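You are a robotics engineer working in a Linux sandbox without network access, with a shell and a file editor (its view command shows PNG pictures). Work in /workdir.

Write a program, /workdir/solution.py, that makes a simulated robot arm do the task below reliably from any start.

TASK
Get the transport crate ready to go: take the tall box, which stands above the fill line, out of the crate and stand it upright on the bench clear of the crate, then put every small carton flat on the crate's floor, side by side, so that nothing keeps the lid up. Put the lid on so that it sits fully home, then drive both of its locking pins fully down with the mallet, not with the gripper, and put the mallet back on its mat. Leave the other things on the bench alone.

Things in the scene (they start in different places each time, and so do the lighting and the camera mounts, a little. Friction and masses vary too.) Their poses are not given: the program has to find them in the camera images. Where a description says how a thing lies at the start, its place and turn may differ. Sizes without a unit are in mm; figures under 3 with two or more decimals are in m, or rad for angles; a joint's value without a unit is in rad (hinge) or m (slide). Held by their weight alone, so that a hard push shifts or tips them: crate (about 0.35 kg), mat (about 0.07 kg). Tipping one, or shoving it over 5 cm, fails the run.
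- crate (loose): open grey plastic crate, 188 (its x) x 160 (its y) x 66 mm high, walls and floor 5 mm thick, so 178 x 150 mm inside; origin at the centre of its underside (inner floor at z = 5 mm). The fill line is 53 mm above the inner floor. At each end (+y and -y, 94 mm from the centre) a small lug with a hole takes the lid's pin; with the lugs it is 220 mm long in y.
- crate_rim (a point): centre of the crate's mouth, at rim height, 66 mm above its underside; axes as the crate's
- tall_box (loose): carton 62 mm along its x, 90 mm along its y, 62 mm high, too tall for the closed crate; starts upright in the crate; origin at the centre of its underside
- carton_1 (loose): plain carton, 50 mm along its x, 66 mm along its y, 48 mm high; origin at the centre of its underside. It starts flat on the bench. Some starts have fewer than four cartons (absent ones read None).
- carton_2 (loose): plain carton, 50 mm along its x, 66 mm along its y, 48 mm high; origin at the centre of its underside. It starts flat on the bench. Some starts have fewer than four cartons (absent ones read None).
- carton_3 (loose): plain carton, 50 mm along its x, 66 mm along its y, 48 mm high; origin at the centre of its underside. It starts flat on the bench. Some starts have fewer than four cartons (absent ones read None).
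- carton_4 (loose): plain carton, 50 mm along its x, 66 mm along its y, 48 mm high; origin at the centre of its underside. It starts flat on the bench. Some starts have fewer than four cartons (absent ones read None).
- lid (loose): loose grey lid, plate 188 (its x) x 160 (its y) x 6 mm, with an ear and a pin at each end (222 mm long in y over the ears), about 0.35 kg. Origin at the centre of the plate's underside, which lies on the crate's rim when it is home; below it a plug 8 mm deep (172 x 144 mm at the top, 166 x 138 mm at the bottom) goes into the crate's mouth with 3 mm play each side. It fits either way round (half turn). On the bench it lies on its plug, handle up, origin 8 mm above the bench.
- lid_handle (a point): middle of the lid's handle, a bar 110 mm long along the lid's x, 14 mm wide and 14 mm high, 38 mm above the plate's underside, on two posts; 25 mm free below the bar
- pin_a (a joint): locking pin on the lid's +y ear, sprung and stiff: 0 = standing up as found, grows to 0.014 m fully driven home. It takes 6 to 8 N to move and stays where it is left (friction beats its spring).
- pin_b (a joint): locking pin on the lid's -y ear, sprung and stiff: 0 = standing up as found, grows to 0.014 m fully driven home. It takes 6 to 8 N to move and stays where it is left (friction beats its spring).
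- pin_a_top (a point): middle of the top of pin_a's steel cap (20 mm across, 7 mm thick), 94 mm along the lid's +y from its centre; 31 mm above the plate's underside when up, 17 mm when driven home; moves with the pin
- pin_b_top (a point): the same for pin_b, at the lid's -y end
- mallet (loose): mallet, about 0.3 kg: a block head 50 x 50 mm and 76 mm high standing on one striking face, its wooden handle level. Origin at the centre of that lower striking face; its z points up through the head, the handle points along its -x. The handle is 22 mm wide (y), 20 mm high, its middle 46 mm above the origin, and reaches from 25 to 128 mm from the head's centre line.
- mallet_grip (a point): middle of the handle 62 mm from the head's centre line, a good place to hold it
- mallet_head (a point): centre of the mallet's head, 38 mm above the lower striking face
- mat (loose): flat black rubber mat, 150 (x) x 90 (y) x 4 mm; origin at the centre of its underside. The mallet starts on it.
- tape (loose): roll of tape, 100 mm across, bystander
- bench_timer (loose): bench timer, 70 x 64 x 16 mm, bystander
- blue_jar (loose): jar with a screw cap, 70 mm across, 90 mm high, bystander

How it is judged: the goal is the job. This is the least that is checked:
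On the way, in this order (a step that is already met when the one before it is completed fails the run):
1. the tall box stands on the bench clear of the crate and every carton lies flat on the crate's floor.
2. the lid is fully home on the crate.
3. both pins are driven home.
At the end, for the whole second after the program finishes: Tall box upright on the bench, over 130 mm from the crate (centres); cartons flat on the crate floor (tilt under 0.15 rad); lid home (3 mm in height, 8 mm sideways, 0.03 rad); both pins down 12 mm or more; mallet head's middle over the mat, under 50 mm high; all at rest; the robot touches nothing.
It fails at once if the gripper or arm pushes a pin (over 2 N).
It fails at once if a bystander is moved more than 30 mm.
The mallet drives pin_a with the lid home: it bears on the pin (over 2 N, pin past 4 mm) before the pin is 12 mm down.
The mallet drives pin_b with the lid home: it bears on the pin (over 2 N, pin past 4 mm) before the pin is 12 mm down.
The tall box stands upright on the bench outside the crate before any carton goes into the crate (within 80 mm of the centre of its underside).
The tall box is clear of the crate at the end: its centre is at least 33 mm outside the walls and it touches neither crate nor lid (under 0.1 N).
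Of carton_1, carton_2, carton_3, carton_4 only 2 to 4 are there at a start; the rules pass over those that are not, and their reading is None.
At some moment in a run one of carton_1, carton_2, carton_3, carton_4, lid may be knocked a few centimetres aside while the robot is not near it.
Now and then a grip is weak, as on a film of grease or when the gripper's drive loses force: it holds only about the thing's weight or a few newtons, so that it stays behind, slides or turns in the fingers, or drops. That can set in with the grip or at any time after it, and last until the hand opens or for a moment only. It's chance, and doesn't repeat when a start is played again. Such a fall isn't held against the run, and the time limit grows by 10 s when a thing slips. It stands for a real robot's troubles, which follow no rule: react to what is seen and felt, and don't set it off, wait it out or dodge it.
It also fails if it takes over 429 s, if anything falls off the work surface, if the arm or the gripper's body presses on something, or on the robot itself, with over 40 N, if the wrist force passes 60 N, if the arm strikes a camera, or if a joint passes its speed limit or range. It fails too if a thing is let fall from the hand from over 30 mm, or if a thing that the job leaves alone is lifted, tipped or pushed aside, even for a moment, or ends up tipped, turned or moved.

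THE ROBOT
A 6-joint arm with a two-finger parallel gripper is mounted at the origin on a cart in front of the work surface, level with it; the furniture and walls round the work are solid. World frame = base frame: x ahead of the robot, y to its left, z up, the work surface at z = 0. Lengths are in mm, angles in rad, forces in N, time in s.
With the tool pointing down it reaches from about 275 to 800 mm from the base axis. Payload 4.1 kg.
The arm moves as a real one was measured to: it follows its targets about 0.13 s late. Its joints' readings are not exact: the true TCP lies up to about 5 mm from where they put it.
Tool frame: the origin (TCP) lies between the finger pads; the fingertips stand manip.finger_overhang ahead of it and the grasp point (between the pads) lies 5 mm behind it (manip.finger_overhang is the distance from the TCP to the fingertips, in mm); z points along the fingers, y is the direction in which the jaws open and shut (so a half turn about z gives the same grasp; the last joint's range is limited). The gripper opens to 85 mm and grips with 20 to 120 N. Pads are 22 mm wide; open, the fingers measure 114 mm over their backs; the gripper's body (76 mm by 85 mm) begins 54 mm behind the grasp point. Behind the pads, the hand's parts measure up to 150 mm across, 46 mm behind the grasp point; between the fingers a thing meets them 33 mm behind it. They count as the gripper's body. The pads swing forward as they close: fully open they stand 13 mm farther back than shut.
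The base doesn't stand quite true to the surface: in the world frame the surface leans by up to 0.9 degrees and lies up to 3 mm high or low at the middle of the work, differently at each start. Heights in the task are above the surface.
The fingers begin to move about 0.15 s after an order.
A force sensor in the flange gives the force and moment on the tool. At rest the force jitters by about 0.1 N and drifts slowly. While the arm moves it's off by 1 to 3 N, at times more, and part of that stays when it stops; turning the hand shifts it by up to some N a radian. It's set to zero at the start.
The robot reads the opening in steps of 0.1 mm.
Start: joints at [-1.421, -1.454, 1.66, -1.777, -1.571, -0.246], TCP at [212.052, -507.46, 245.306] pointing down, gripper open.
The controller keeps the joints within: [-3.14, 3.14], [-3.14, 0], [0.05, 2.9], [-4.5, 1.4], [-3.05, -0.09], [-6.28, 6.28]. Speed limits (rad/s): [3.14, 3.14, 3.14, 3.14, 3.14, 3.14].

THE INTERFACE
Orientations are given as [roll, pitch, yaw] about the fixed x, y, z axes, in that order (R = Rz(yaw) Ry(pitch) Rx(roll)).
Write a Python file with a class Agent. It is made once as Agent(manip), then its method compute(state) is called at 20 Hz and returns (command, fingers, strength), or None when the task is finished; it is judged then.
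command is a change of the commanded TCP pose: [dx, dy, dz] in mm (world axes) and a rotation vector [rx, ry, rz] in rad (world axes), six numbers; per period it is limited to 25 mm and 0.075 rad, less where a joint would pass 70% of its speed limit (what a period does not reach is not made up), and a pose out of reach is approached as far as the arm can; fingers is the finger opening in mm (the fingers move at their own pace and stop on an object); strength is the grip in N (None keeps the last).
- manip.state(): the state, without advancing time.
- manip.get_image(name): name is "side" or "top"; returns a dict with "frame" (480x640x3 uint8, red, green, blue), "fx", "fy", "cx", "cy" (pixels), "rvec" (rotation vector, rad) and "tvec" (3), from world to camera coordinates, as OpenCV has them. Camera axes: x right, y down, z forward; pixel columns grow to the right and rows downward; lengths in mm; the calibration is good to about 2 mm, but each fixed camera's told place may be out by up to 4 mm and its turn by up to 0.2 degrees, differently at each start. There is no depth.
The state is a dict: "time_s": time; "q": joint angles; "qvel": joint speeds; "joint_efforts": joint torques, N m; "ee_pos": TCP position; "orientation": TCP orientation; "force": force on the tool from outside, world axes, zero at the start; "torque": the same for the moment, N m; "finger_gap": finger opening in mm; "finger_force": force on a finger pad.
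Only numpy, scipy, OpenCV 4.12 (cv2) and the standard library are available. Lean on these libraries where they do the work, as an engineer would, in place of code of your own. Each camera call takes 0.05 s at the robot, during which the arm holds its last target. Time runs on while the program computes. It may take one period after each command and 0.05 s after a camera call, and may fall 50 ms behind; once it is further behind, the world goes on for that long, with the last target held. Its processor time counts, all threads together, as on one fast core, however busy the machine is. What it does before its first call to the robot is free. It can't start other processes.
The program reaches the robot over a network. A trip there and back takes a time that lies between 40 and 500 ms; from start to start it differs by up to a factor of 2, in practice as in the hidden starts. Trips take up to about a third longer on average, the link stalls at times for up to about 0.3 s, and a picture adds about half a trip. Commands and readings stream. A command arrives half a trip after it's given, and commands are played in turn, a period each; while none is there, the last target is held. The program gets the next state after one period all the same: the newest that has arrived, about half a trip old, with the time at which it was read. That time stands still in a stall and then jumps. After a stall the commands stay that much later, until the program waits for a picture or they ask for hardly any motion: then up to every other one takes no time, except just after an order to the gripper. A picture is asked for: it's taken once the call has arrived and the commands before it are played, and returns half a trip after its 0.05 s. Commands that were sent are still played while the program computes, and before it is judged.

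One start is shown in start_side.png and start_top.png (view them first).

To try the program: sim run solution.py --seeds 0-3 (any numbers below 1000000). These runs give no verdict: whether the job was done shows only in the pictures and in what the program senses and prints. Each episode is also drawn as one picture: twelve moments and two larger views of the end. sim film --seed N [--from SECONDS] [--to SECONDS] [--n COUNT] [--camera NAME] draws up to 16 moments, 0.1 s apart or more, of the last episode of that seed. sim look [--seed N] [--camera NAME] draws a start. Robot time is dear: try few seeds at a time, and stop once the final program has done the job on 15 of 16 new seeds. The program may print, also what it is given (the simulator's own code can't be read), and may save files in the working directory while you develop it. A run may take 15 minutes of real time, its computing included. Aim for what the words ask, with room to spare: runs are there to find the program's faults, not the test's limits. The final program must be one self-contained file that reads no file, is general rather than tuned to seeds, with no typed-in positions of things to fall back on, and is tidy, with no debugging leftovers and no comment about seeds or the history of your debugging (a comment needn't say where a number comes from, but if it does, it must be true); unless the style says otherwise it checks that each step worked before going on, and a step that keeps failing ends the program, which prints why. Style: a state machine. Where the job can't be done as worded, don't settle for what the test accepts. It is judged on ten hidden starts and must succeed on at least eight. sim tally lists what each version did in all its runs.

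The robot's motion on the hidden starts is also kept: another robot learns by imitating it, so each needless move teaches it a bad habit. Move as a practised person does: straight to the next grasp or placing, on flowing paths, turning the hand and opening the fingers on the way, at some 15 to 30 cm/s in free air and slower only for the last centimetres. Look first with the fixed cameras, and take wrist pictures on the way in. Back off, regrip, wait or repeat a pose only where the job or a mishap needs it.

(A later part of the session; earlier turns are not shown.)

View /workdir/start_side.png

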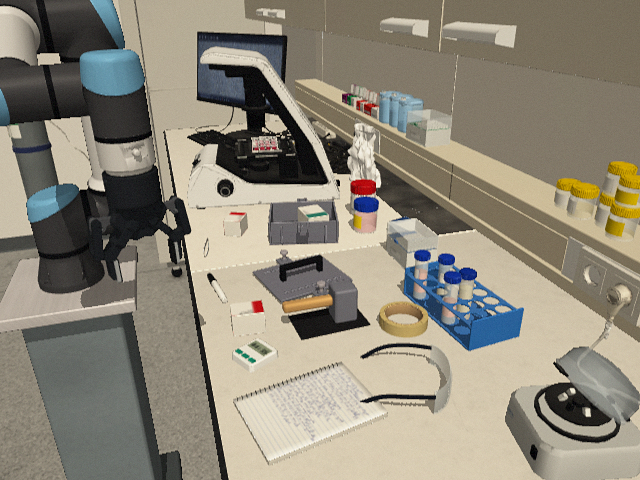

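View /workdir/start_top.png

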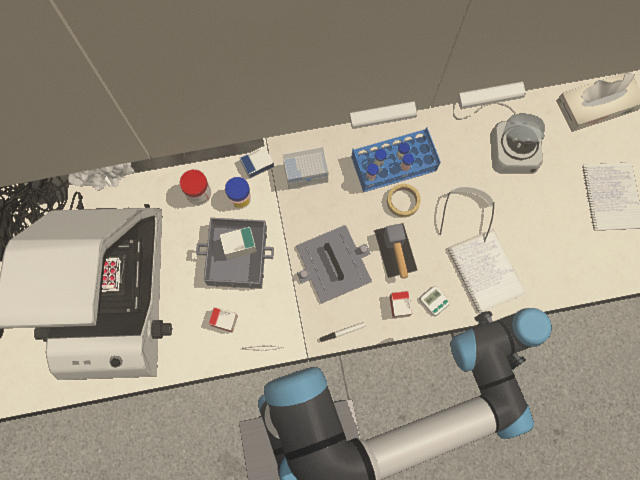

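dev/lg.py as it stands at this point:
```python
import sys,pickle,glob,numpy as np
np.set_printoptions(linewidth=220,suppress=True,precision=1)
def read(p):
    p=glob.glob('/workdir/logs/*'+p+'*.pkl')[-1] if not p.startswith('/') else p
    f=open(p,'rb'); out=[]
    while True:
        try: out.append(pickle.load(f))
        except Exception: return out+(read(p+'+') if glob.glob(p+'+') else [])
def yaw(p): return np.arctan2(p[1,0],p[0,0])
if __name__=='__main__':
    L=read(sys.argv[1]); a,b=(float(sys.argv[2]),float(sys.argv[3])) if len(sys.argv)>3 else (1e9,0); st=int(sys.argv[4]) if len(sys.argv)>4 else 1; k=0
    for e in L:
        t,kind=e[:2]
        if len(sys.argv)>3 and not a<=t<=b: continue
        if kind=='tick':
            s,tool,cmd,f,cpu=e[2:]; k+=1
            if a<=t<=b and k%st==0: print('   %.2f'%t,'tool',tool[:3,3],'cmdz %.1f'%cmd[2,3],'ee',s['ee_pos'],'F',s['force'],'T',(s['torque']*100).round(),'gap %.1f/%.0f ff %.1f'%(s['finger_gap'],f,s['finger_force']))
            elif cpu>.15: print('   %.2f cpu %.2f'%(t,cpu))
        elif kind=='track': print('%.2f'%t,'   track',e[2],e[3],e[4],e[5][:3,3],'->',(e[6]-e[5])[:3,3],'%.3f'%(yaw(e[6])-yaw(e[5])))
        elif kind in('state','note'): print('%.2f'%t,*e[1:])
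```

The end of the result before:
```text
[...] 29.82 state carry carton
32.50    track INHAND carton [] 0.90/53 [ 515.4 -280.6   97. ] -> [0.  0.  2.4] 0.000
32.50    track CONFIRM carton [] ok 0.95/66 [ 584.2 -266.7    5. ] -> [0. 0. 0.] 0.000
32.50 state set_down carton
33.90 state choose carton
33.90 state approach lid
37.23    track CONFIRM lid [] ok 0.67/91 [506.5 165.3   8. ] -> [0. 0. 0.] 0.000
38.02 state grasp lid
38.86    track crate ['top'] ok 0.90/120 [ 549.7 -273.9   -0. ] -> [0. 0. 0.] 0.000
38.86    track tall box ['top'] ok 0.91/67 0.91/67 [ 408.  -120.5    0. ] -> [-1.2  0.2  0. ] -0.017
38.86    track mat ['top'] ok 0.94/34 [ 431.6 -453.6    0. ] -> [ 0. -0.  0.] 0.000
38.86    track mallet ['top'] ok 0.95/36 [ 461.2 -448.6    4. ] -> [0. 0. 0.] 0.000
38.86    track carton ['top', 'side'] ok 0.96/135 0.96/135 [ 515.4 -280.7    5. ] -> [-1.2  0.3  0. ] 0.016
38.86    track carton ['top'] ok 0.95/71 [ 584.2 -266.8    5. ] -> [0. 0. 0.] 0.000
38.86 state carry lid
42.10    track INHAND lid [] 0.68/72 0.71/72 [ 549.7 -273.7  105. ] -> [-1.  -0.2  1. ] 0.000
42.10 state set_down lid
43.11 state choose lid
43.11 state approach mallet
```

```bash
cd /workdir/dev; export OMP_NUM_THREADS=1 OPENBLAS_NUM_THREADS=1; cat summ.py; python3 lg.py 1799225691_399 | awk '$1>22'; python3 lg.py 1799225691_399 58 68 2 | tail -110;  python3 lg.py 1799225691_326 | tail -32
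```

```text
from lg import *
np.set_printoptions(precision=1)
for p in sys.argv[1:]:
    L=read(p); out=p+' '; crate=None; along=None; carts=[]
    for k,e in enumerate(L):
        if e[1]=='scene' and e[3]: crate=e[3][0][1]
        if e[1]=='track':
            if e[2]=='INHAND lid': along=(e[6]-e[5])[0,3]; sc=e[4].split()[0]
            if e[2]=='lid' and along is not None and e[5][2,3]>60 and '/' in e[4]:
                d=(np.linalg.inv(crate)@e[6])[:3,3]*[np.sign(crate[0,0]),np.sign(crate[0,0]),1]; out+='lid corr %.1f (%s) off %s | '%(along,sc,d); along=None
            if e[2]=='carton' and len(e[3])==2 and abs(e[5][2,3]-5)<.1 and np.abs(e[6]-e[5]).max()>0: carts.append(np.linalg.norm((e[6]-e[5])[:2,3]))
    T=[e for e in L if e[1]=='tick']; S=[e for e in L if e[1]=='state']
    for a,b in zip(S,S[1:]):
        if a[2]=='drive_pin':
            X=[e for e in T if a[0]<e[0]<b[0]+.5]; im=[e[0] for e in L if e[1]=='img' and a[0]<e[0]<b[0]]
            if not im: continue
            X=[e for e in X if e[0]>im[-1]+.6]
            if len(X)<20: continue
            f=np.array([e[2]['force'][2] for e in X]); f-=f[0]; z=np.array([e[2]['ee_pos'][2] for e in X]); off=(X[0][4]-X[0][3])[2,3]
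            if f.max()>11: i=np.argmax(f>3.5); out+='pin touch z %.1f travel %.1f plateau %.1f peak %.0f | '%(z[i]-off,z[i]-z.min(),np.median(f[i:i+8]),f.max())
    print(out,'cartons',np.array(carts))
22.32 state grasp carton
23.15    track lid ['top'] ok 0.63/83 0.64/80 0.18/91 [589.7 114.    8. ] -> [0. 0. 0.] 0.000
23.15    track crate ['top'] ok 0.70/89 0.70/86 0.28/92 0.71/89 [ 600.3 -227.1    0. ] -> [-0.2  1.   0. ] -0.013
23.15    track tall box ['top'] ok  [399.5 -81.8   0. ] -> [0. 0. 0.] 0.000
23.15    track mat ['top'] ok 0.93/35 [ 489.6 -394.1   -0. ] -> [0. 0. 0.] 0.000
23.15    track mallet ['top'] ok 1.01/33 [ 522.4 -382.8    4. ] -> [0. 0. 0.] 0.000
23.15    track carton ['top', 'side'] ok 0.90/233 0.91/234 [ 640.6 -196.9    5. ] -> [-0.4 -0.6  0. ] -0.021
23.15    track carton ['top'] ok 0.91/116 [419.4  45.7   0. ] -> [0. 0. 0.] 0.000
23.15 state carry carton
   23.15 cpu 0.47
24.40 note CARRY: the carton slipped out of the fingers
24.40 state survey carton
27.25    track lid ['top', 'side'] ok 0.70/186 0.70/186 0.33/181 0.70/186 [589.7 114.2   8. ] -> [-0.1 -0.   0. ] -0.001
27.25    track crate ['top', 'side'] ok 0.78/195 0.77/194 0.78/193 [ 600.1 -226.     0. ] -> [ 0.  -1.3  0. ] 0.013
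27.25    track tall box ['top', 'side'] ok 0.91/138 0.92/143 0.92/138 [399.5 -81.6   0. ] -> [0.5 1.2 0. ] 0.022
27.25    track mat ['top', 'side'] ok 0.95/59 0.96/65 [ 489.7 -393.8   -0. ] -> [0. 0. 0.] 0.000
27.25    track mallet ['top', 'side'] ok 1.02/61 1.02/62 [ 522.4 -382.6    4. ] -> [ 0.3 -0.1  0. ] -0.001
27.25    track carton ['top', 'side'] ok 0.92/163 0.92/163 [419.4  45.8   0. ] -> [0. 0. 0.] 0.000
27.25    track carton ['top', 'side'] ok 0.91/235 0.92/233 [ 640.2 -197.3    5. ] -> [-0.1 -0.   0. ] -0.005
27.25    track carton ['top', 'side'] ok 0.92/133 0.91/136 [537.4 -64.7   0. ] -> [-0.6 -0.7  0. ] -0.010
27.25 state choose carton
27.25 state approach carton
   27.25 cpu 1.03
29.82    track CONFIRM carton [] ok 0.84/56 [536.9 -65.4   0. ] -> [0. 0. 0.] 0.000
29.82    track CONFIRM lid [] ok 0.72/54 [589.5 114.2   8. ] -> [0. 0. 0.] 0.000
30.62 state grasp carton
31.46    track lid ['top'] ok 0.63/83 0.64/81 0.19/87 [589.6 114.3   8. ] -> [0. 0. 0.] 0.000
31.46    track crate ['top'] ok 0.70/89 0.69/84 0.28/88 0.70/89 [ 600.2 -227.1    0. ] -> [-0.1  1.3  0. ] -0.012
31.46    track tall box ['top'] ok  [400.1 -80.3   0. ] -> [0. 0. 0.] 0.000
31.46    track mat ['top'] ok 0.93/35 [ 489.8 -393.7   -0. ] -> [0. 0. 0.] 0.000
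31.46    track mallet ['top'] ok 1.00/33 [ 522.8 -382.6    4. ] -> [0. 0. 0.] 0.000
31.46    track carton ['top'] ok 0.91/116 [419.4  45.9   0. ] -> [0. 0. 0.] 0.000
31.46    track carton ['top'] ok 0.88/131 [ 640.1 -197.2    5. ] -> [0. 0. 0.] 0.000
31.46 state carry carton
   31.46 cpu 0.48
34.23    track INHAND carton [] 0.93/50 [ 628.5 -267.4   97. ] -> [-0.   0.   0.8] 0.000
34.23    track CONFIRM carton [] ok 0.92/69 [ 640.1 -197.2    5. ] -> [0. 0. 0.] 0.000
34.23 state set_down carton
35.76    track INHAND carton [] 0.93/44 [ 628.6 -267.4   71.1] -> [-0.   0.  -5.5] 0.000
35.76 note the carton has shifted in the fingers
35.76 state set_down carton
36.95 state choose carton
36.95 state approach carton
39.94    track CONFIRM carton [] ok 0.90/61 [419.4  45.9   0. ] -> [0. 0. 0.] 0.000
39.94    track CONFIRM lid [] ok 0.78/93 [589.6 114.3   8. ] -> [0. 0. 0.] 0.000
40.69 state grasp carton
41.52    track lid ['top'] ok 0.72/74 0.72/74 0.23/56 [589.5 114.2   8. ] -> [0. 0. 0.] 0.000
41.52    track crate ['top'] ok 0.78/124 [ 600.1 -225.9   -0. ] -> [ 0.2 -0.8  0. ] 0.009
41.52    track tall box ['top'] ok 0.92/53 [400.1 -80.4   0. ] -> [0. 0. 0.] 0.000
41.52    track mat ['top'] ok 0.94/35 [ 489.7 -393.8   -0. ] -> [0. 0. 0.] 0.000
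41.52    track mallet ['top'] ok 1.00/33 [ 522.8 -382.7    4. ] -> [0. 0. 0.] 0.000
41.52    track carton ['top', 'side'] ok 0.93/91 0.95/89 [ 628.4 -267.5    5. ] -> [-0.8 -0.3  0. ] -0.011
41.52    track carton ['top'] ok 0.88/131 [ 640.1 -197.3    5. ] -> [0. 0. 0.] 0.000
41.52 state carry carton
   41.52 cpu 0.33
44.29    track INHAND carton [] 0.85/59 0.84/60 [ 565.7 -221.1   97. ] -> [-0.   0.   1.6] 0.000
44.29    track CONFIRM carton [] ok 0.81/19 [ 627.5 -267.9    5. ] -> [0. 0. 0.] 0.000
44.29    track CONFIRM carton [] ok 0.94/104 [ 640.1 -197.3    5. ] -> [0. 0. 0.] 0.000
44.29 state set_down carton
45.68 state choose carton
45.68 state approach lid
48.62    track CONFIRM lid [] ok 0.77/91 [589.5 114.1   8. ] -> [0. 0. 0.] 0.000
49.43 state grasp lid
50.26    track crate ['top'] ok 0.77/126 [ 600.2 -226.8   -0. ] -> [0. 0. 0.] 0.000
50.26    track tall box ['top'] ok 0.94/37 [400.  -80.4   0. ] -> [0. 0. 0.] 0.000
50.26    track mat ['top'] ok 0.93/35 [ 489.6 -393.9   -0. ] -> [0. 0. 0.] 0.000
50.26    track mallet ['top'] ok 1.01/33 [ 522.7 -382.7    4. ] -> [0. 0. 0.] 0.000
50.26    track carton ['top', 'side'] ok 0.91/209 0.91/205 0.91/204 [ 565.7 -221.1    5. ] -> [-2.5  0.6  0. ] -0.000
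50.26    track carton ['top'] ok 0.96/72 [ 627.4 -267.9    5. ] -> [0. 0. 0.] 0.000
50.26    track carton ['top'] ok 0.88/131 [ 640.  -197.4    5. ] -> [0. 0. 0.] 0.000
50.26 state carry lid
53.55    track INHAND lid [] 0.82/62 0.81/64 [ 600.3 -226.7  105. ] -> [-0.5  0.1  0.1] 0.000
53.55 state set_down lid
54.56 state choose lid
54.56 state approach mallet
56.40 state grasp mallet
57.25    track lid ['top'] ok 0.75/70 0.71/63 0.11/65 0.77/65 [ 600.3 -226.7   66. ] -> [ 5.8 -0.9  0. ] 0.003
57.25    track crate ['top'] ok 0.83/70 0.83/69 [ 600.2 -226.7   -0. ] -> [3.2 0.1 0. ] 0.006
57.25    track tall box ['top'] ok 0.89/53 [400.  -80.4   0. ] -> [0. 0. 0.] 0.000
57.25    track mat ['top'] ok  [ 489.6 -393.8    0. ] -> [0. 0. 0.] 0.000
57.25 state drive_pin mallet
   57.25 cpu 0.22
59.48    track CONFIRM lid [] ok 0.84/40 [ 606.  -227.6   66. ] -> [0. 0. 0.] 0.000
59.48    track INHAND mallet [] 0.93/23 [ 591.2 -320.5  140.5] -> [-1.3 -0.1  0.3] 0.000
62.17 state drive_pin mallet
64.67    track CONFIRM lid [] ok 0.78/61 [ 606.  -227.7   66. ] -> [0. 0. 0.] 0.000
64.67    track INHAND mallet [] 0.99/33 [ 620.9 -134.8  140.5] -> [0.7 0.  0.9] 0.000
67.12 state carry mallet
69.79    track INHAND mallet [] 0.96/14 [ 522.4 -382.5   71.8] -> [0.6 0.  0.2] 0.000
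69.79 state set_down mallet
71.05 state choose mallet
71.05 state withdraw mallet
73.44    track lid ['top'] ok 0.73/62 0.68/60 0.26/59 [ 606.1 -227.6   66. ] -> [0. 0. 0.] 0.000
73.44    track crate ['top'] ok 0.84/69 [ 603.5 -226.6   -0. ] -> [0.  0.1 0. ] -0.000
73.44    track tall box ['top'] ok 0.92/62 [400.1 -80.4   0. ] -> [0. 0. 0.] 0.000
73.44    track mat ['top'] ok  [ 489.7 -393.8    0. ] -> [0. 0. 0.] 0.000
73.44    track CONFIRM mallet [] ok 0.93/28 [ 522.5 -382.5    4. ] -> [0. 0. 0.] 0.000
73.44    track mallet ['top', 'side'] ok 0.93/28 [ 522.5 -382.5    4. ] -> [0. 0. 0.] 0.000
73.44 note the crate is packed, closed and locked, and the mallet is on its mat
   73.44 cpu 0.22
   58.08 tool [ 499.  -351.2  179.8] cmdz 184.4 ee [ 460.1 -386.    68.8] F [ 3.9 -2.5 -3.8] T [ 4. 18. -7.] gap 20.9/0 ff 63.8
   58.08 tool [ 513.8 -337.7  190.2] cmdz 194.8 ee [ 460.1 -386.    68.8] F [ 3.9 -2.5 -3.8] T [ 4. 18. -7.] gap 20.9/0 ff 63.8
   58.08 tool [ 524.  -328.4  193.1] cmdz 197.7 ee [ 460.1 -386.    68.8] F [ 3.9 -2.5 -3.8] T [ 4. 18. -7.] gap 20.9/0 ff 63.8
   58.39 tool [ 528.5 -324.3  187.9] cmdz 192.6 ee [ 463.4 -383.6  125.6] F [ 4.7 -3.7 -2.2] T [ 8.  7. -5.] gap 20.9/0 ff 63.9
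   58.50 tool [ 529.2 -323.7  185.5] cmdz 190.2 ee [ 465.3 -382.   134.4] F [ 3.9 -3.2 -2.2] T [ 6. 16. -5.] gap 20.9/0 ff 63.9
   58.59 tool [ 529.2 -323.7  185.5] cmdz 190.2 ee [ 465.5 -381.2  136. ] F [ 2.7 -4.6 -5. ] T [-13.  33.  -6.] gap 20.9/0 ff 63.8
59.48    track CONFIRM lid [] ok 0.84/40 [ 606.  -227.6   66. ] -> [0. 0. 0.] 0.000
59.48    track INHAND mallet [] 0.93/23 [ 591.2 -320.5  140.5] -> [-1.3 -0.1  0.3] 0.000
   59.51 tool [ 529.3 -323.8  182.3] cmdz 187.0 ee [ 528.5 -324.   189.8] F [ 3.7 -3.5 -3.1] T [ 4. 16. -5.] gap 20.9/0 ff 63.8
   59.63 tool [ 529.3 -323.8  174.9] cmdz 179.5 ee [ 528.6 -324.   189.8] F [ 3.9 -3.7 -3. ] T [ 4. 15. -7.] gap 20.9/0 ff 63.8
   59.73 tool [ 529.3 -323.8  164.7] cmdz 169.3 ee [ 528.6 -324.   189.8] F [ 3.4 -3.7 -2.6] T [ 3. 17. -7.] gap 20.9/0 ff 63.8
   59.83 tool [ 529.3 -323.8  156.6] cmdz 161.3 ee [ 528.6 -324.   189.8] F [ 3.3 -3.6 -2.9] T [ 4. 16. -5.] gap 20.9/0 ff 63.8
   59.93 tool [ 529.3 -323.8  150.9] cmdz 155.5 ee [ 528.6 -324.   189.8] F [ 3.9 -3.5 -2.7] T [ 4. 18. -7.] gap 20.9/0 ff 63.8
   60.02 tool [ 529.3 -323.8  147.5] cmdz 152.1 ee [ 528.6 -324.   189.3] F [ 3.4 -3.3 -2.1] T [ 6. 17. -6.] gap 20.9/0 ff 63.8
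   60.12 tool [ 529.3 -323.8  145.5] cmdz 150.1 ee [ 528.6 -324.   185.7] F [ 3.4 -3.6 -2.1] T [ 5. 15. -6.] gap 20.9/0 ff 63.8
   60.23 tool [ 529.3 -323.8  143.5] cmdz 148.1 ee [ 528.6 -324.1  177.6] F [ 3.9 -3.1 -1.8] T [ 6. 16. -6.] gap 20.9/0 ff 63.8
   60.33 tool [ 529.3 -323.8  141.5] cmdz 146.1 ee [ 528.6 -324.   168.4] F [ 3.7 -2.9 -2.7] T [ 4. 17. -6.] gap 20.9/0 ff 63.8
   60.42 tool [ 529.3 -323.8  139.5] cmdz 144.1 ee [ 528.5 -324.   161.3] F [ 4.1 -3.  -2.9] T [ 5. 17. -5.] gap 20.9/0 ff 63.8
   60.52 tool [ 529.3 -323.8  137.5] cmdz 142.1 ee [ 528.5 -323.9  156. ] F [ 3.7 -3.5 -3. ] T [ 4. 17. -7.] gap 20.9/0 ff 63.8
   60.62 tool [ 529.3 -323.8  135.5] cmdz 140.1 ee [ 528.5 -323.9  152.1] F [ 3.2 -3.1 -3. ] T [ 3. 18. -6.] gap 20.9/0 ff 63.8
   60.73 tool [ 529.3 -323.8  133.5] cmdz 138.1 ee [ 528.5 -324.   149.9] F [ 3.4 -3.3 -2.7] T [ 4. 17. -7.] gap 20.9/0 ff 63.8
   60.83 tool [ 529.3 -323.8  131.5] cmdz 136.1 ee [ 528.6 -324.   147.7] F [ 3.4 -3.5 -2.5] T [ 4. 16. -5.] gap 20.9/0 ff 63.8
   60.92 tool [ 529.3 -323.8  129.5] cmdz 134.2 ee [ 528.7 -324.1  146.2] F [ 2.2 -2.6  3.4] T [29. 23. -1.] gap 20.9/0 ff 64.6
   61.02 tool [ 529.3 -323.8  128.3] cmdz 133.0 ee [ 528.8 -324.1  144.4] F [ 1.6 -2.8  3.5] T [28. 25. -1.] gap 20.9/0 ff 64.6
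   61.13 tool [ 529.3 -323.8  127.8] cmdz 132.4 ee [ 528.8 -324.1  142.3] F [ 2.2 -2.5  3.8] T [31. 26. -2.] gap 20.9/0 ff 64.7
   61.23 tool [ 529.3 -323.8  127.5] cmdz 132.1 ee [ 528.8 -324.1  140.5] F [ 2.1 -2.9  3.5] T [27. 22. -2.] gap 20.9/0 ff 64.7
   61.33 tool [ 529.3 -323.8  127.3] cmdz 132.0 ee [ 528.8 -324.2  139.2] F [ 2.2 -2.6  3.8] T [33. 32. -1.] gap 20.9/0 ff 64.7
   61.43 tool [ 529.3 -323.8  127.2] cmdz 131.8 ee [ 528.8 -324.2  137.6] F [ 2.2 -2.7  4.2] T [32. 27. -3.] gap 20.9/0 ff 64.7
   61.53 tool [ 529.3 -323.8  127. ] cmdz 131.7 ee [ 528.8 -324.2  135.7] F [ 2.1 -2.4  4.1] T [30. 28. -2.] gap 20.9/0 ff 64.8
   61.62 tool [ 529.3 -323.8  126.9] cmdz 131.5 ee [ 528.8 -324.2  134.2] F [ 2.  -3.   4.8] T [32. 29. -2.] gap 20.9/0 ff 64.8
   61.73 tool [ 529.3 -323.8  126.7] cmdz 131.4 ee [ 528.8 -324.2  133.3] F [ 2.  -2.4  4.8] T [33. 31. -1.] gap 20.9/0 ff 64.8
   61.82 tool [ 529.3 -323.8  126.6] cmdz 131.2 ee [ 528.8 -324.2  132.7] F [ 2.1 -2.5  5. ] T [35. 32. -1.] gap 20.9/0 ff 64.8
   61.92 tool [ 529.3 -323.8  126.4] cmdz 131.1 ee [ 528.8 -324.2  132.5] F [ 1.7 -2.4  6.2] T [34. 32. -2.] gap 20.9/0 ff 65.0
   62.03 tool [ 529.3 -323.8  126.3] cmdz 130.9 ee [ 528.9 -324.2  132.4] F [ 1.6 -2.4  7. ] T [38. 34.  1.] gap 20.9/0 ff 65.1
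   62.13 tool [ 529.3 -323.8  126.1] cmdz 130.8 ee [ 528.9 -324.3  132.3] F [ 1.2 -2.3  7.8] T [40. 36.  0.] gap 20.9/0 ff 65.3
62.17 state drive_pin mallet
   62.23 tool [ 529.3 -323.8  127.1] cmdz 131.8 ee [ 528.9 -324.3  132.3] F [ 0.9 -2.5  8.7] T [41. 38. -0.] gap 20.9/0 ff 65.4
   62.33 tool [ 529.3 -323.8  133.8] cmdz 138.5 ee [ 528.9 -324.3  132.2] F [ 0.9 -2.   9.6] T [43. 38. -1.] gap 20.9/0 ff 65.5
   62.43 tool [ 529.3 -323.8  148.4] cmdz 153.0 ee [ 528.9 -324.4  132.1] F [ 0.3 -2.  10.2] T [46. 42.  2.] gap 20.9/0 ff 65.6
   62.53 tool [ 529.3 -323.7  168.3] cmdz 173.0 ee [ 529.  -324.4  132.1] F [ 0.2 -2.  11.2] T [49. 44.  2.] gap 20.9/0 ff 65.7
   62.63 tool [ 529.7 -321.1  189.1] cmdz 193.7 ee [ 529.  -324.4  132. ] F [ 0.  -2.2 11.9] T [50. 46.  3.] gap 20.9/0 ff 65.9
   62.73 tool [ 531.2 -312.3  209. ] cmdz 213.6 ee [ 529.  -324.4  132. ] F [ 0.3 -2.2 11.9] T [49. 39.  1.] gap 20.9/0 ff 65.9
   62.83 tool [ 533.9 -295.8  223.6] cmdz 228.2 ee [ 528.9 -324.2  133.1] F [ 4.4 -3.5 -2.2] T [ 1.  2. -7.] gap 20.9/0 ff 64.0
   62.93 tool [ 537.7 -273.5  230.3] cmdz 234.9 ee [ 528.4 -323.9  139. ] F [ 3.7 -4.  -4.8] T [ 4. 19. -6.] gap 20.9/0 ff 63.8
   62.97 tool [ 541.7 -249.1  231.3] cmdz 236.0 ee [ 528.4 -323.9  142.8] F [ 2.8 -4.4 -5.4] T [ 2. 17. -7.] gap 20.9/0 ff 63.8
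   62.97 tool [ 545.8 -224.8  231.3] cmdz 236.0 ee [ 528.4 -323.9  142.8] F [ 2.8 -4.4 -5.4] T [ 2. 17. -7.] gap 20.9/0 ff 63.8
   63.23 tool [ 549.8 -200.5  230. ] cmdz 234.8 ee [ 529.2 -321.1  190.2] F [ 2.5 -5.  -2.8] T [-12.  19.  -6.] gap 20.9/0 ff 63.8
   63.33 tool [ 553.8 -176.6  222.4] cmdz 227.2 ee [ 530.4 -315.4  207.4] F [ 4.7 -3.  -0.3] T [16. 11. -4.] gap 20.9/0 ff 63.8
   63.42 tool [ 557.1 -156.8  208.4] cmdz 213.3 ee [ 530.6 -312.7  212.8] F [ 3.6 -5.6 -4.3] T [-20.  20.  -6.] gap 20.9/0 ff 63.8
   63.52 tool [ 559.2 -144.2  194.4] cmdz 199.3 ee [ 531.9 -303.8  221.1] F [ 3.7 -5.2 -3. ] T [-19.  20.  -6.] gap 20.9/0 ff 63.8
   63.63 tool [ 560.1 -138.8  186.8] cmdz 191.7 ee [ 535.4 -284.   230.9] F [ 3.8 -4.3 -2.4] T [-6. 17. -7.] gap 20.9/0 ff 63.8
   63.73 tool [ 560.3 -138.   185.5] cmdz 190.4 ee [ 539.4 -261.1  234.7] F [ 4.2 -3.9 -2. ] T [ 4. 17. -8.] gap 20.9/0 ff 63.8
   63.83 tool [ 560.3 -138.   185.5] cmdz 190.4 ee [ 543.4 -237.   235.5] F [ 4.6 -3.1 -2. ] T [ 4. 17. -6.] gap 20.9/0 ff 63.8
64.67    track CONFIRM lid [] ok 0.78/61 [ 606.  -227.7   66. ] -> [0. 0. 0.] 0.000
64.67    track INHAND mallet [] 0.99/33 [ 620.9 -134.8  140.5] -> [0.7 0.  0.9] 0.000
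   64.72 tool [ 560.3 -138.   182.4] cmdz 187.3 ee [ 559.5 -138.6  190.1] F [ 3.7 -3.9 -2.9] T [ 5. 16. -5.] gap 20.9/0 ff 63.8
   64.83 tool [ 560.3 -138.   174.9] cmdz 179.8 ee [ 559.5 -138.6  190.2] F [ 3.9 -3.7 -2.8] T [ 5. 16. -8.] gap 20.9/0 ff 63.8
   64.92 tool [ 560.3 -138.   164.7] cmdz 169.6 ee [ 559.5 -138.6  190.1] F [ 3.7 -3.5 -2.8] T [ 6. 17. -7.] gap 20.9/0 ff 63.8
   65.03 tool [ 560.3 -138.   156.7] cmdz 161.5 ee [ 559.5 -138.6  190.2] F [ 3.9 -3.6 -2.7] T [ 4. 16. -5.] gap 20.9/0 ff 63.8
   65.12 tool [ 560.3 -138.   150.9] cmdz 155.8 ee [ 559.5 -138.6  190.1] F [ 3.8 -4.  -2.4] T [ 6. 18. -7.] gap 20.9/0 ff 63.8
   65.22 tool [ 560.3 -138.   147.5] cmdz 152.4 ee [ 559.5 -138.7  189.4] F [ 3.5 -3.5 -2.2] T [ 4. 15. -5.] gap 20.9/0 ff 63.8
   65.33 tool [ 560.3 -138.   145.5] cmdz 150.4 ee [ 559.6 -138.7  185. ] F [ 3.4 -3.  -2.2] T [ 5. 16. -7.] gap 20.9/0 ff 63.8
   65.42 tool [ 560.3 -138.   143.5] cmdz 148.4 ee [ 559.6 -138.7  177.1] F [ 4.5 -3.2 -3.5] T [ 5. 16. -6.] gap 20.9/0 ff 63.8
   65.53 tool [ 560.3 -138.   141.5] cmdz 146.4 ee [ 559.5 -138.6  168. ] F [ 4.1 -3.2 -3.3] T [ 4. 16. -6.] gap 20.9/0 ff 63.8
   65.62 tool [ 560.3 -138.   139.5] cmdz 144.4 ee [ 559.5 -138.6  161. ] F [ 2.9 -3.8 -2.7] T [ 3. 17. -7.] gap 20.9/0 ff 63.8
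   65.72 tool [ 560.3 -138.   137.5] cmdz 142.4 ee [ 559.5 -138.6  155.5] F [ 3.2 -3.2 -3. ] T [ 6. 17. -5.] gap 20.9/0 ff 63.8
   65.82 tool [ 560.3 -138.   135.5] cmdz 140.4 ee [ 559.5 -138.6  152.2] F [ 2.9 -3.5 -2.9] T [ 3. 16. -5.] gap 20.9/0 ff 63.8
   65.92 tool [ 560.3 -138.   133.5] cmdz 138.4 ee [ 559.5 -138.6  150.1] F [ 3.4 -3.7 -2.6] T [ 2. 17. -6.] gap 20.9/0 ff 63.8
   66.03 tool [ 560.3 -138.   131.5] cmdz 136.4 ee [ 559.5 -138.6  147.9] F [ 3.6 -3.5 -2.4] T [ 6. 18. -6.] gap 20.9/0 ff 63.8
   66.12 tool [ 560.3 -138.   129.5] cmdz 134.4 ee [ 559.8 -138.7  146.4] F [ 2.4 -3.   3.6] T [20. 29. -2.] gap 20.9/0 ff 64.5
   66.22 tool [ 560.3 -138.   128.4] cmdz 133.3 ee [ 559.8 -138.7  144.5] F [ 2.3 -3.6  3.3] T [22. 29. -2.] gap 20.9/0 ff 64.6
   66.31 tool [ 560.3 -138.   127.8] cmdz 132.7 ee [ 559.8 -138.7  142.8] F [ 1.8 -3.5  3.9] T [23. 31. -2.] gap 20.9/0 ff 64.6
   66.41 tool [ 560.3 -138.   127.5] cmdz 132.4 ee [ 559.8 -138.7  140.9] F [ 1.5 -2.8  4.1] T [24. 30. -4.] gap 20.9/0 ff 64.7
   66.53 tool [ 560.3 -138.   127.4] cmdz 132.3 ee [ 559.8 -138.7  138.5] F [ 1.7 -3.1  4.1] T [24. 30. -2.] gap 20.9/0 ff 64.7
   66.62 tool [ 560.3 -138.   127.2] cmdz 132.1 ee [ 559.8 -138.7  136.6] F [ 1.2 -3.2  4.4] T [25. 32. -1.] gap 20.9/0 ff 64.7
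   66.72 tool [ 560.3 -138.   127.1] cmdz 132.0 ee [ 559.8 -138.7  134.8] F [ 1.8 -3.3  5. ] T [25. 33. -1.] gap 20.9/0 ff 64.8
   66.83 tool [ 560.3 -138.   126.9] cmdz 131.8 ee [ 559.8 -138.7  133.7] F [ 1.6 -2.7  4.7] T [25. 34. -2.] gap 20.9/0 ff 64.8
   66.92 tool [ 560.3 -138.   126.8] cmdz 131.7 ee [ 559.9 -138.7  133.2] F [ 0.8 -3.   6.6] T [27. 38. -1.] gap 20.9/0 ff 65.1
   67.03 tool [ 560.3 -138.   126.6] cmdz 131.5 ee [ 559.9 -138.8  133.1] F [ 0.3 -2.7  8.2] T [29. 41.  0.] gap 20.9/0 ff 65.3
67.12 state carry mallet
   67.12 tool [ 560.3 -138.   126.6] cmdz 131.6 ee [ 560.  -138.8  133. ] F [ 0.3 -3.   9. ] T [31. 45. -0.] gap 20.9/0 ff 65.4
   67.22 tool [ 560.3 -138.   129.8] cmdz 134.7 ee [ 560.  -138.8  132.9] F [-0.1 -3.   9.8] T [33. 47.  1.] gap 20.9/0 ff 65.5
   67.32 tool [ 560.3 -138.   140. ] cmdz 144.9 ee [ 560.1 -138.8  132.8] F [-0.1 -2.7 11.2] T [34. 49.  1.] gap 20.9/0 ff 65.7
   67.42 tool [ 560.3 -138.   157.2] cmdz 162.1 ee [ 560.1 -138.8  132.8] F [-0.7 -2.8 11.6] T [36. 51.  1.] gap 20.9/0 ff 65.8
   67.50 tool [ 560.  -138.8  177.5] cmdz 182.4 ee [ 560.1 -138.9  132.7] F [-0.9 -2.7 12.1] T [37. 55.  2.] gap 20.9/0 ff 65.9
   67.62 tool [ 557.9 -144.   197.8] cmdz 202.7 ee [ 560.2 -138.9  132.6] F [-0.9 -2.6 13. ] T [38. 58.  2.] gap 20.9/0 ff 66.0
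   67.72 tool [ 553.  -156.3  215.1] cmdz 219.9 ee [ 560.1 -138.8  133.1] F [ 5.1 -3.9  3.1] T [  4. -67.  -7.] gap 20.9/0 ff 64.7
   67.83 tool [ 545.3 -175.4  225.3] cmdz 230.0 ee [ 559.4 -138.5  136.6] F [ 3.4 -3.1 -4.1] T [ 4. 19. -8.] gap 20.9/0 ff 63.8
   67.91 tool [ 536.2 -198.2  228.4] cmdz 233.1 ee [ 559.4 -138.5  145.1] F [ 3.9 -4.7 -3.6] T [ 5. 16. -6.] gap 20.9/0 ff 63.8
43.11 state choose lid
43.11 state approach mallet
45.04 state grasp mallet
45.89    track lid ['top'] ok 0.90/63 [ 549.7 -273.7   66. ] -> [0.3 0.2 0. ] -0.011
45.89    track crate ['top'] ok 0.94/59 [ 549.7 -273.9   -0. ] -> [0. 0. 0.] 0.000
45.89    track tall box ['top'] ok 0.93/50 [ 406.8 -120.3    0. ] -> [0. 0. 0.] 0.000
45.89    track mat ['top'] ok  [ 431.6 -453.6    0. ] -> [0. 0. 0.] 0.000
45.89 state drive_pin mallet
48.05    track CONFIRM lid [] ok 0.61/37 0.61/37 0.61/37 0.19/41 [ 549.9 -273.6   66. ] -> [0. 0. 0.] 0.000
48.05    track INHAND mallet [] 0.90/21 [ 567.2 -366.   140.4] -> [-0.3 -0.1 -1.5] 0.000
   48.05 cpu 0.22
50.09 state drive_pin mallet
52.42    track CONFIRM lid [] ok 0.77/64 [ 549.9 -273.6   66. ] -> [0. 0. 0.] 0.000
52.42    track INHAND mallet [] 0.51/30 0.97/32 [ 532.6 -181.2  140.1] -> [-3.5 -1.6 -8.6] 0.000
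52.42 note the mallet has shifted in the fingers
52.42 state drive_pin mallet
53.69    track CONFIRM lid [] ok 0.78/64 [ 550.  -273.6   66. ] -> [0. 0. 0.] 0.000
53.69    track INHAND mallet [] 0.94/31 [ 532.7 -181.3  138.6] -> [-0.3 -0.1  0.2] 0.000
55.99 state carry mallet
58.71    track INHAND mallet [] 0.91/19 [ 461.6 -448.    70.2] -> [1.3 0.6 0.3] 0.000
58.71 state set_down mallet
59.98 state choose mallet
59.98 state withdraw mallet
62.37    track lid ['top'] ok 0.83/65 0.81/59 [ 550.  -273.6   66. ] -> [7.4 2.4 0. ] 0.008
62.37    track crate ['top'] ok 0.90/67 0.92/65 [ 549.7 -274.    -0. ] -> [5.5 1.7 0. ] -0.003
62.37    track lid ['top'] ok 0.85/58 [ 557.4 -271.2   66. ] -> [-0.1 -0.1  0. ] -0.001
62.37    track tall box ['top'] ok 0.91/61 [ 406.8 -120.4    0. ] -> [0. 0. 0.] 0.000
62.37    track mat ['top'] ok  [ 431.6 -453.7    0. ] -> [0. 0. 0.] 0.000
62.37    track CONFIRM mallet [] ok 0.63/29 0.87/29 0.85/28 0.69/27 [ 461.6 -448.2    4. ] -> [0. 0. 0.] 0.000
62.37    track mallet ['top', 'side'] ok 0.63/29 0.87/29 0.85/28 0.69/27 [ 461.6 -448.2    4. ] -> [0. 0. 0.] 0.000
62.37 note the crate is packed, closed and locked, and the mallet is on its mat
   62.37 cpu 0.30
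```

```bash
cd /workdir && md5sum solution.py && sim run solution.py --seeds 200-203 2>&1 | tail -50
```

```text
97ca4183011a71feefedb4ef5bd8fae1  solution.py
seed 200: ran (68.7 s, 2.57 s of it while the program computed)
  peaks (forces smoothed over 0.04 s; joint_speed as a share of its limit): {'wrist_N': 12.11, 'joint_speed': 0.36}
  printed:
    67.3 s, the crate is packed, closed and locked, and the mallet is on its mat
seed 201: ran (81.68 s, 2.56 s of it while the program computed)
  peaks (forces smoothed over 0.04 s; joint_speed as a share of its limit): {'wrist_N': 12.8, 'joint_speed': 0.46}
  printed:
    9.4 s, CARRY: the tall box slipped out of the fingers
    80.2 s, the crate is packed, closed and locked, and the mallet is on its mat
seed 202: ran (71.18 s, 1.88 s of it while the program computed)
  peaks (forces smoothed over 0.04 s; joint_speed as a share of its limit): {'wrist_N': 13.48, 'joint_speed': 0.46}
  printed:
    69.7 s, the crate is packed, closed and locked, and the mallet is on its mat
seed 203: ran (79.13 s, 2.96 s of it while the program computed)
  peaks (forces smoothed over 0.04 s; joint_speed as a share of its limit): {'wrist_N': 11.94, 'joint_speed': 0.47}
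  printed:
    26.0 s, the carton has shifted in the fingers
    46.0 s, the carton has shifted in the fingers
    77.5 s, the crate is packed, closed and locked, and the mallet is on its mat
seed 200 drawn, picture: /workdir/pics/film_103_200.png
seed 201 drawn, picture: /workdir/pics/film_103_201.png
seed 202 drawn, picture: /workdir/pics/film_103_202.png
seed 203 drawn, picture: /workdir/pics/film_103_203.png
4 run
```

View /workdir/pics/film_103_200.png

View /workdir/pics/film_103_201.png

View /workdir/pics/film_103_202.png

View /workdir/pics/film_103_203.png

```bash
cd /workdir && sim tally | tail -3
```

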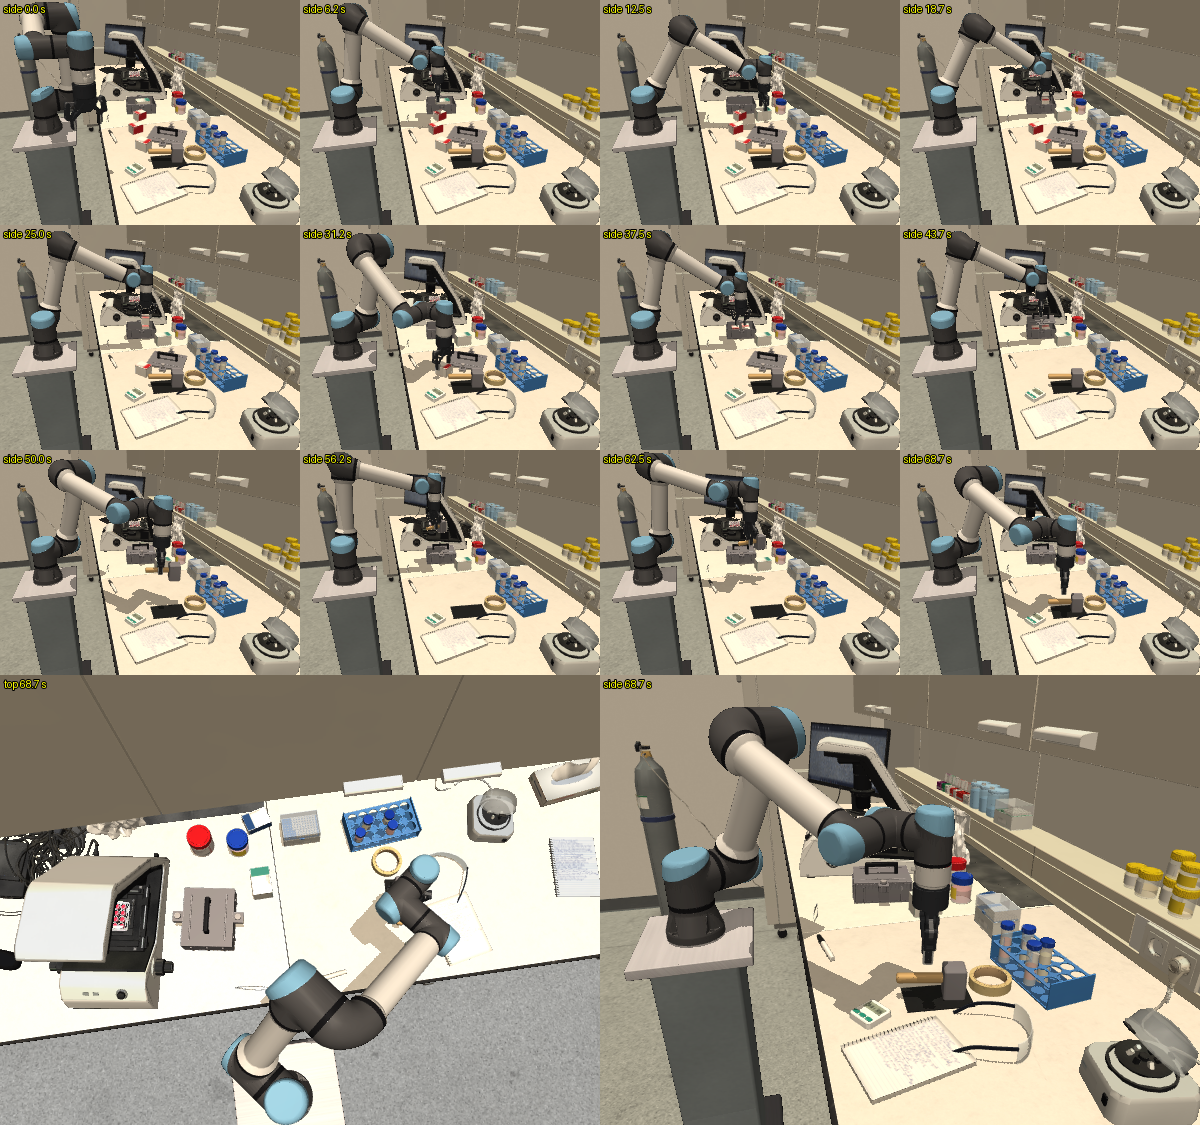

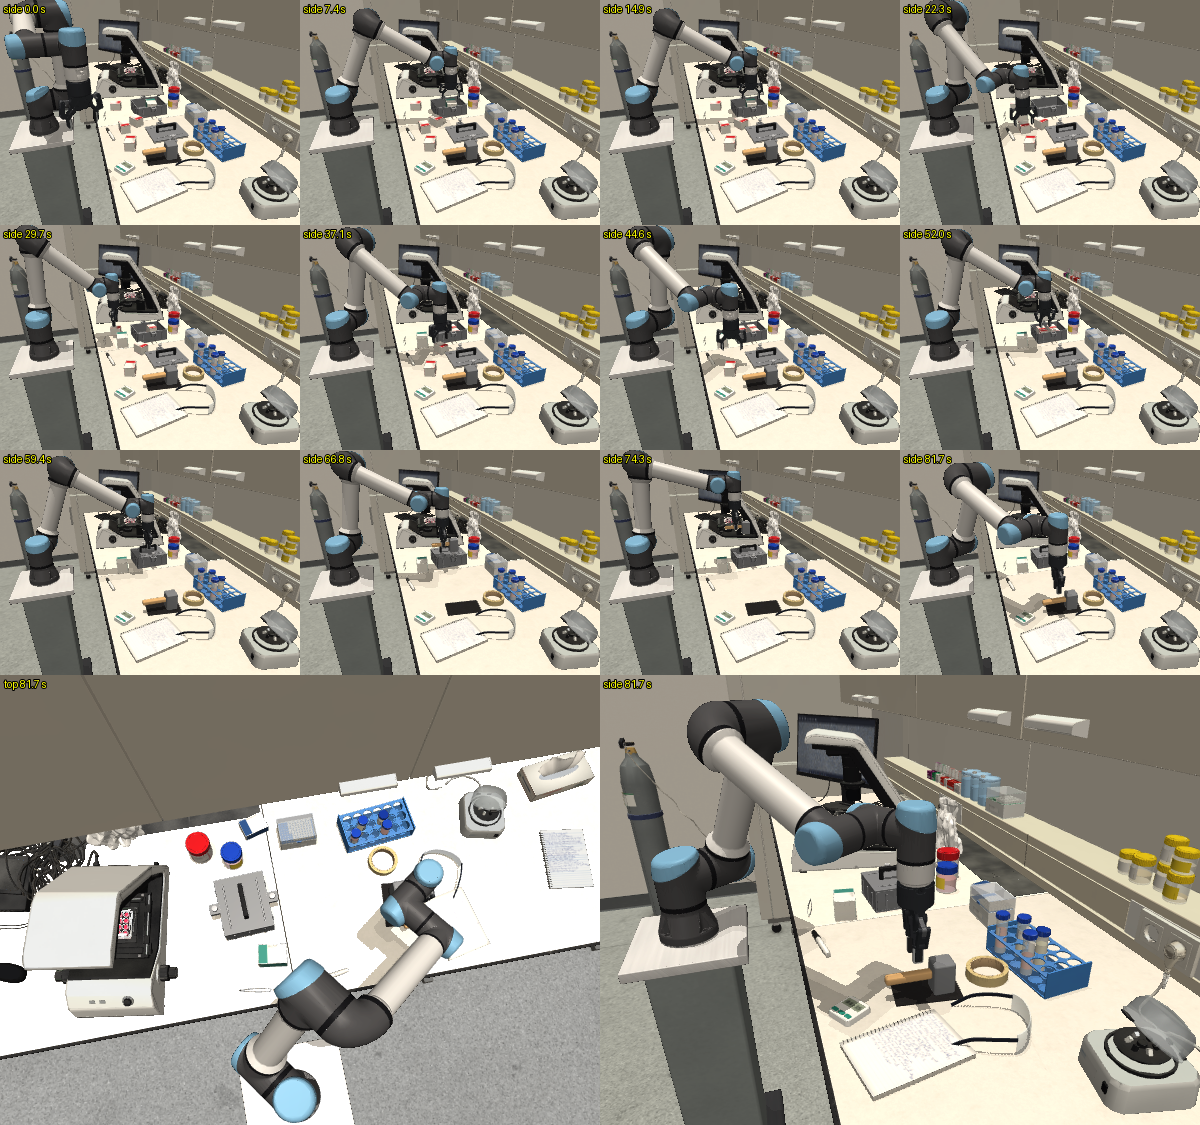

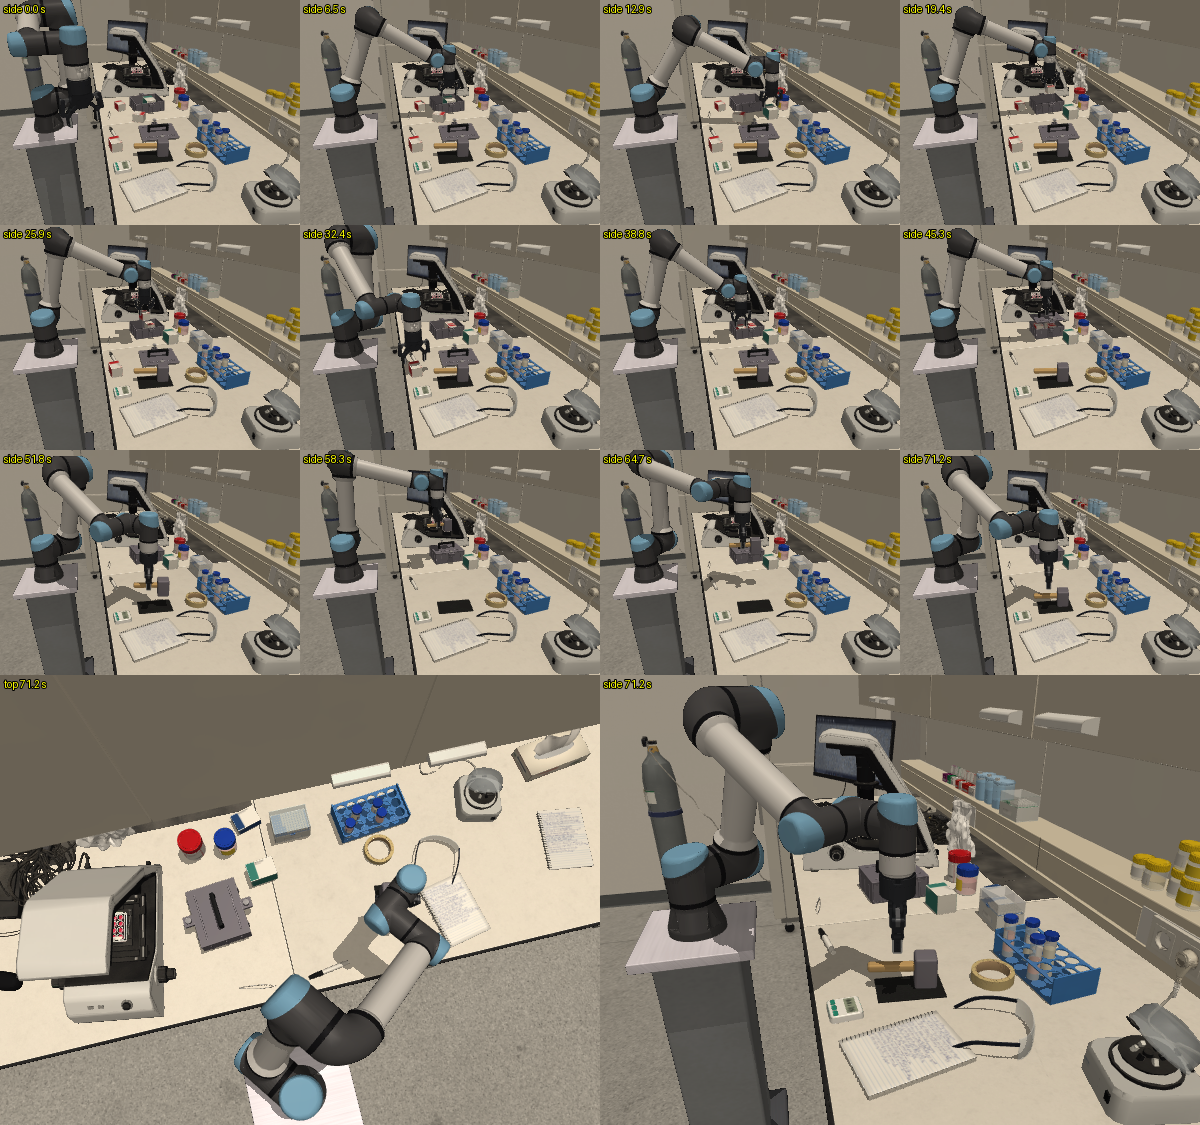

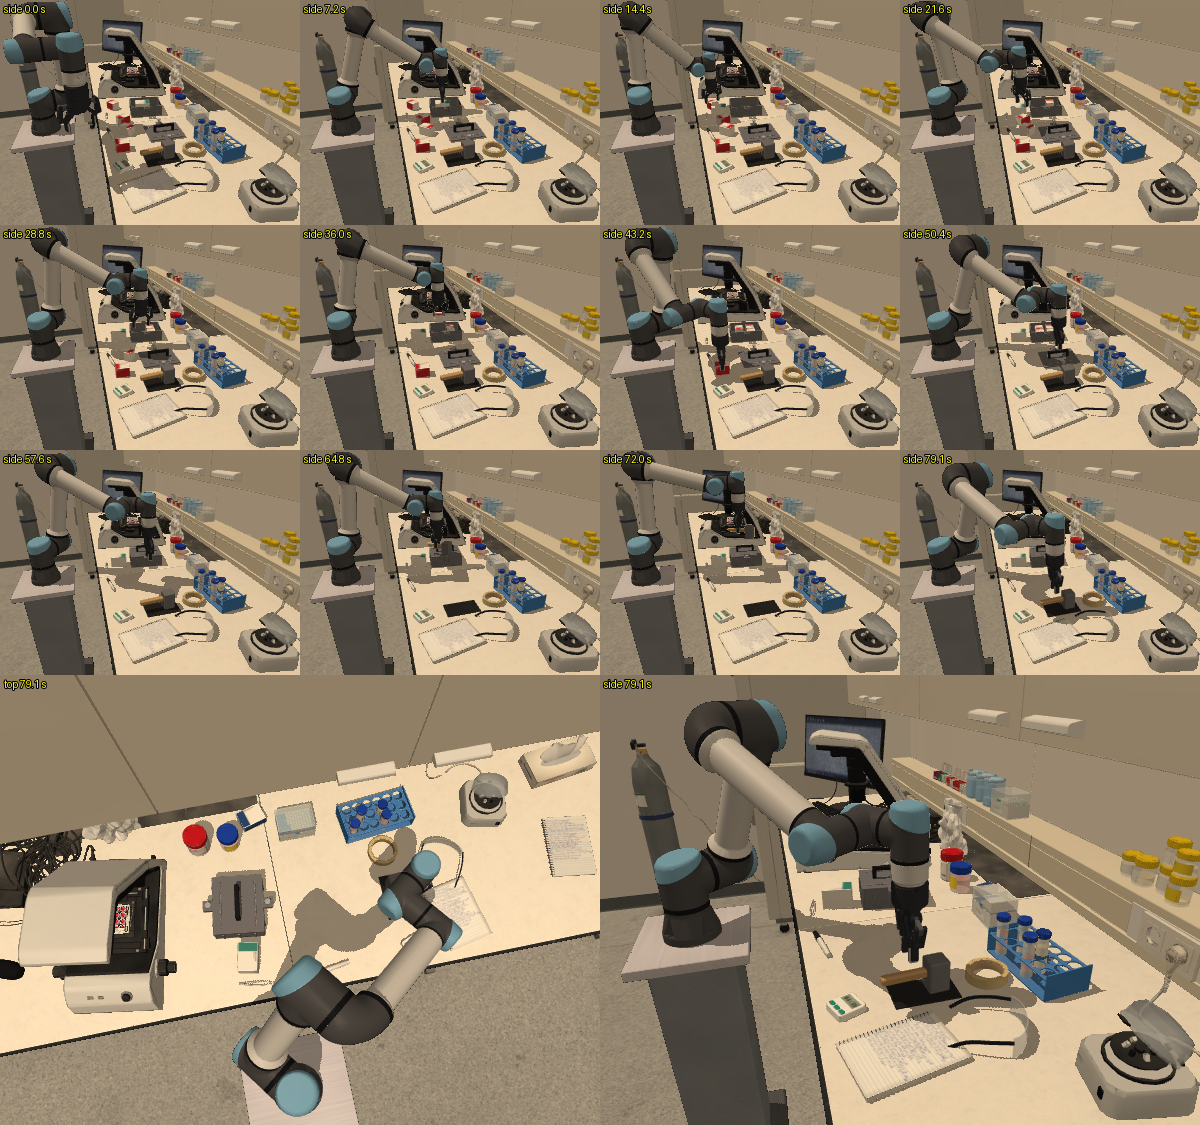

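```text
version 16, dev/logged.py: 2 runs, on seeds 15,21; peak wrist force 14 N, highest fall 2 mm, largest shift of a thing to be left alone 3 mm
version 17, dev/logged.py: 2 runs, on seeds 123,129; peak wrist force 14 N, highest fall 1 mm, largest shift of a thing to be left alone 0 mm
version 18, solution.py as it stands: 4 runs, on seeds 200-203; peak wrist force 14 N, highest fall 1 mm, largest shift of a thing to be left alone 0 mm
```

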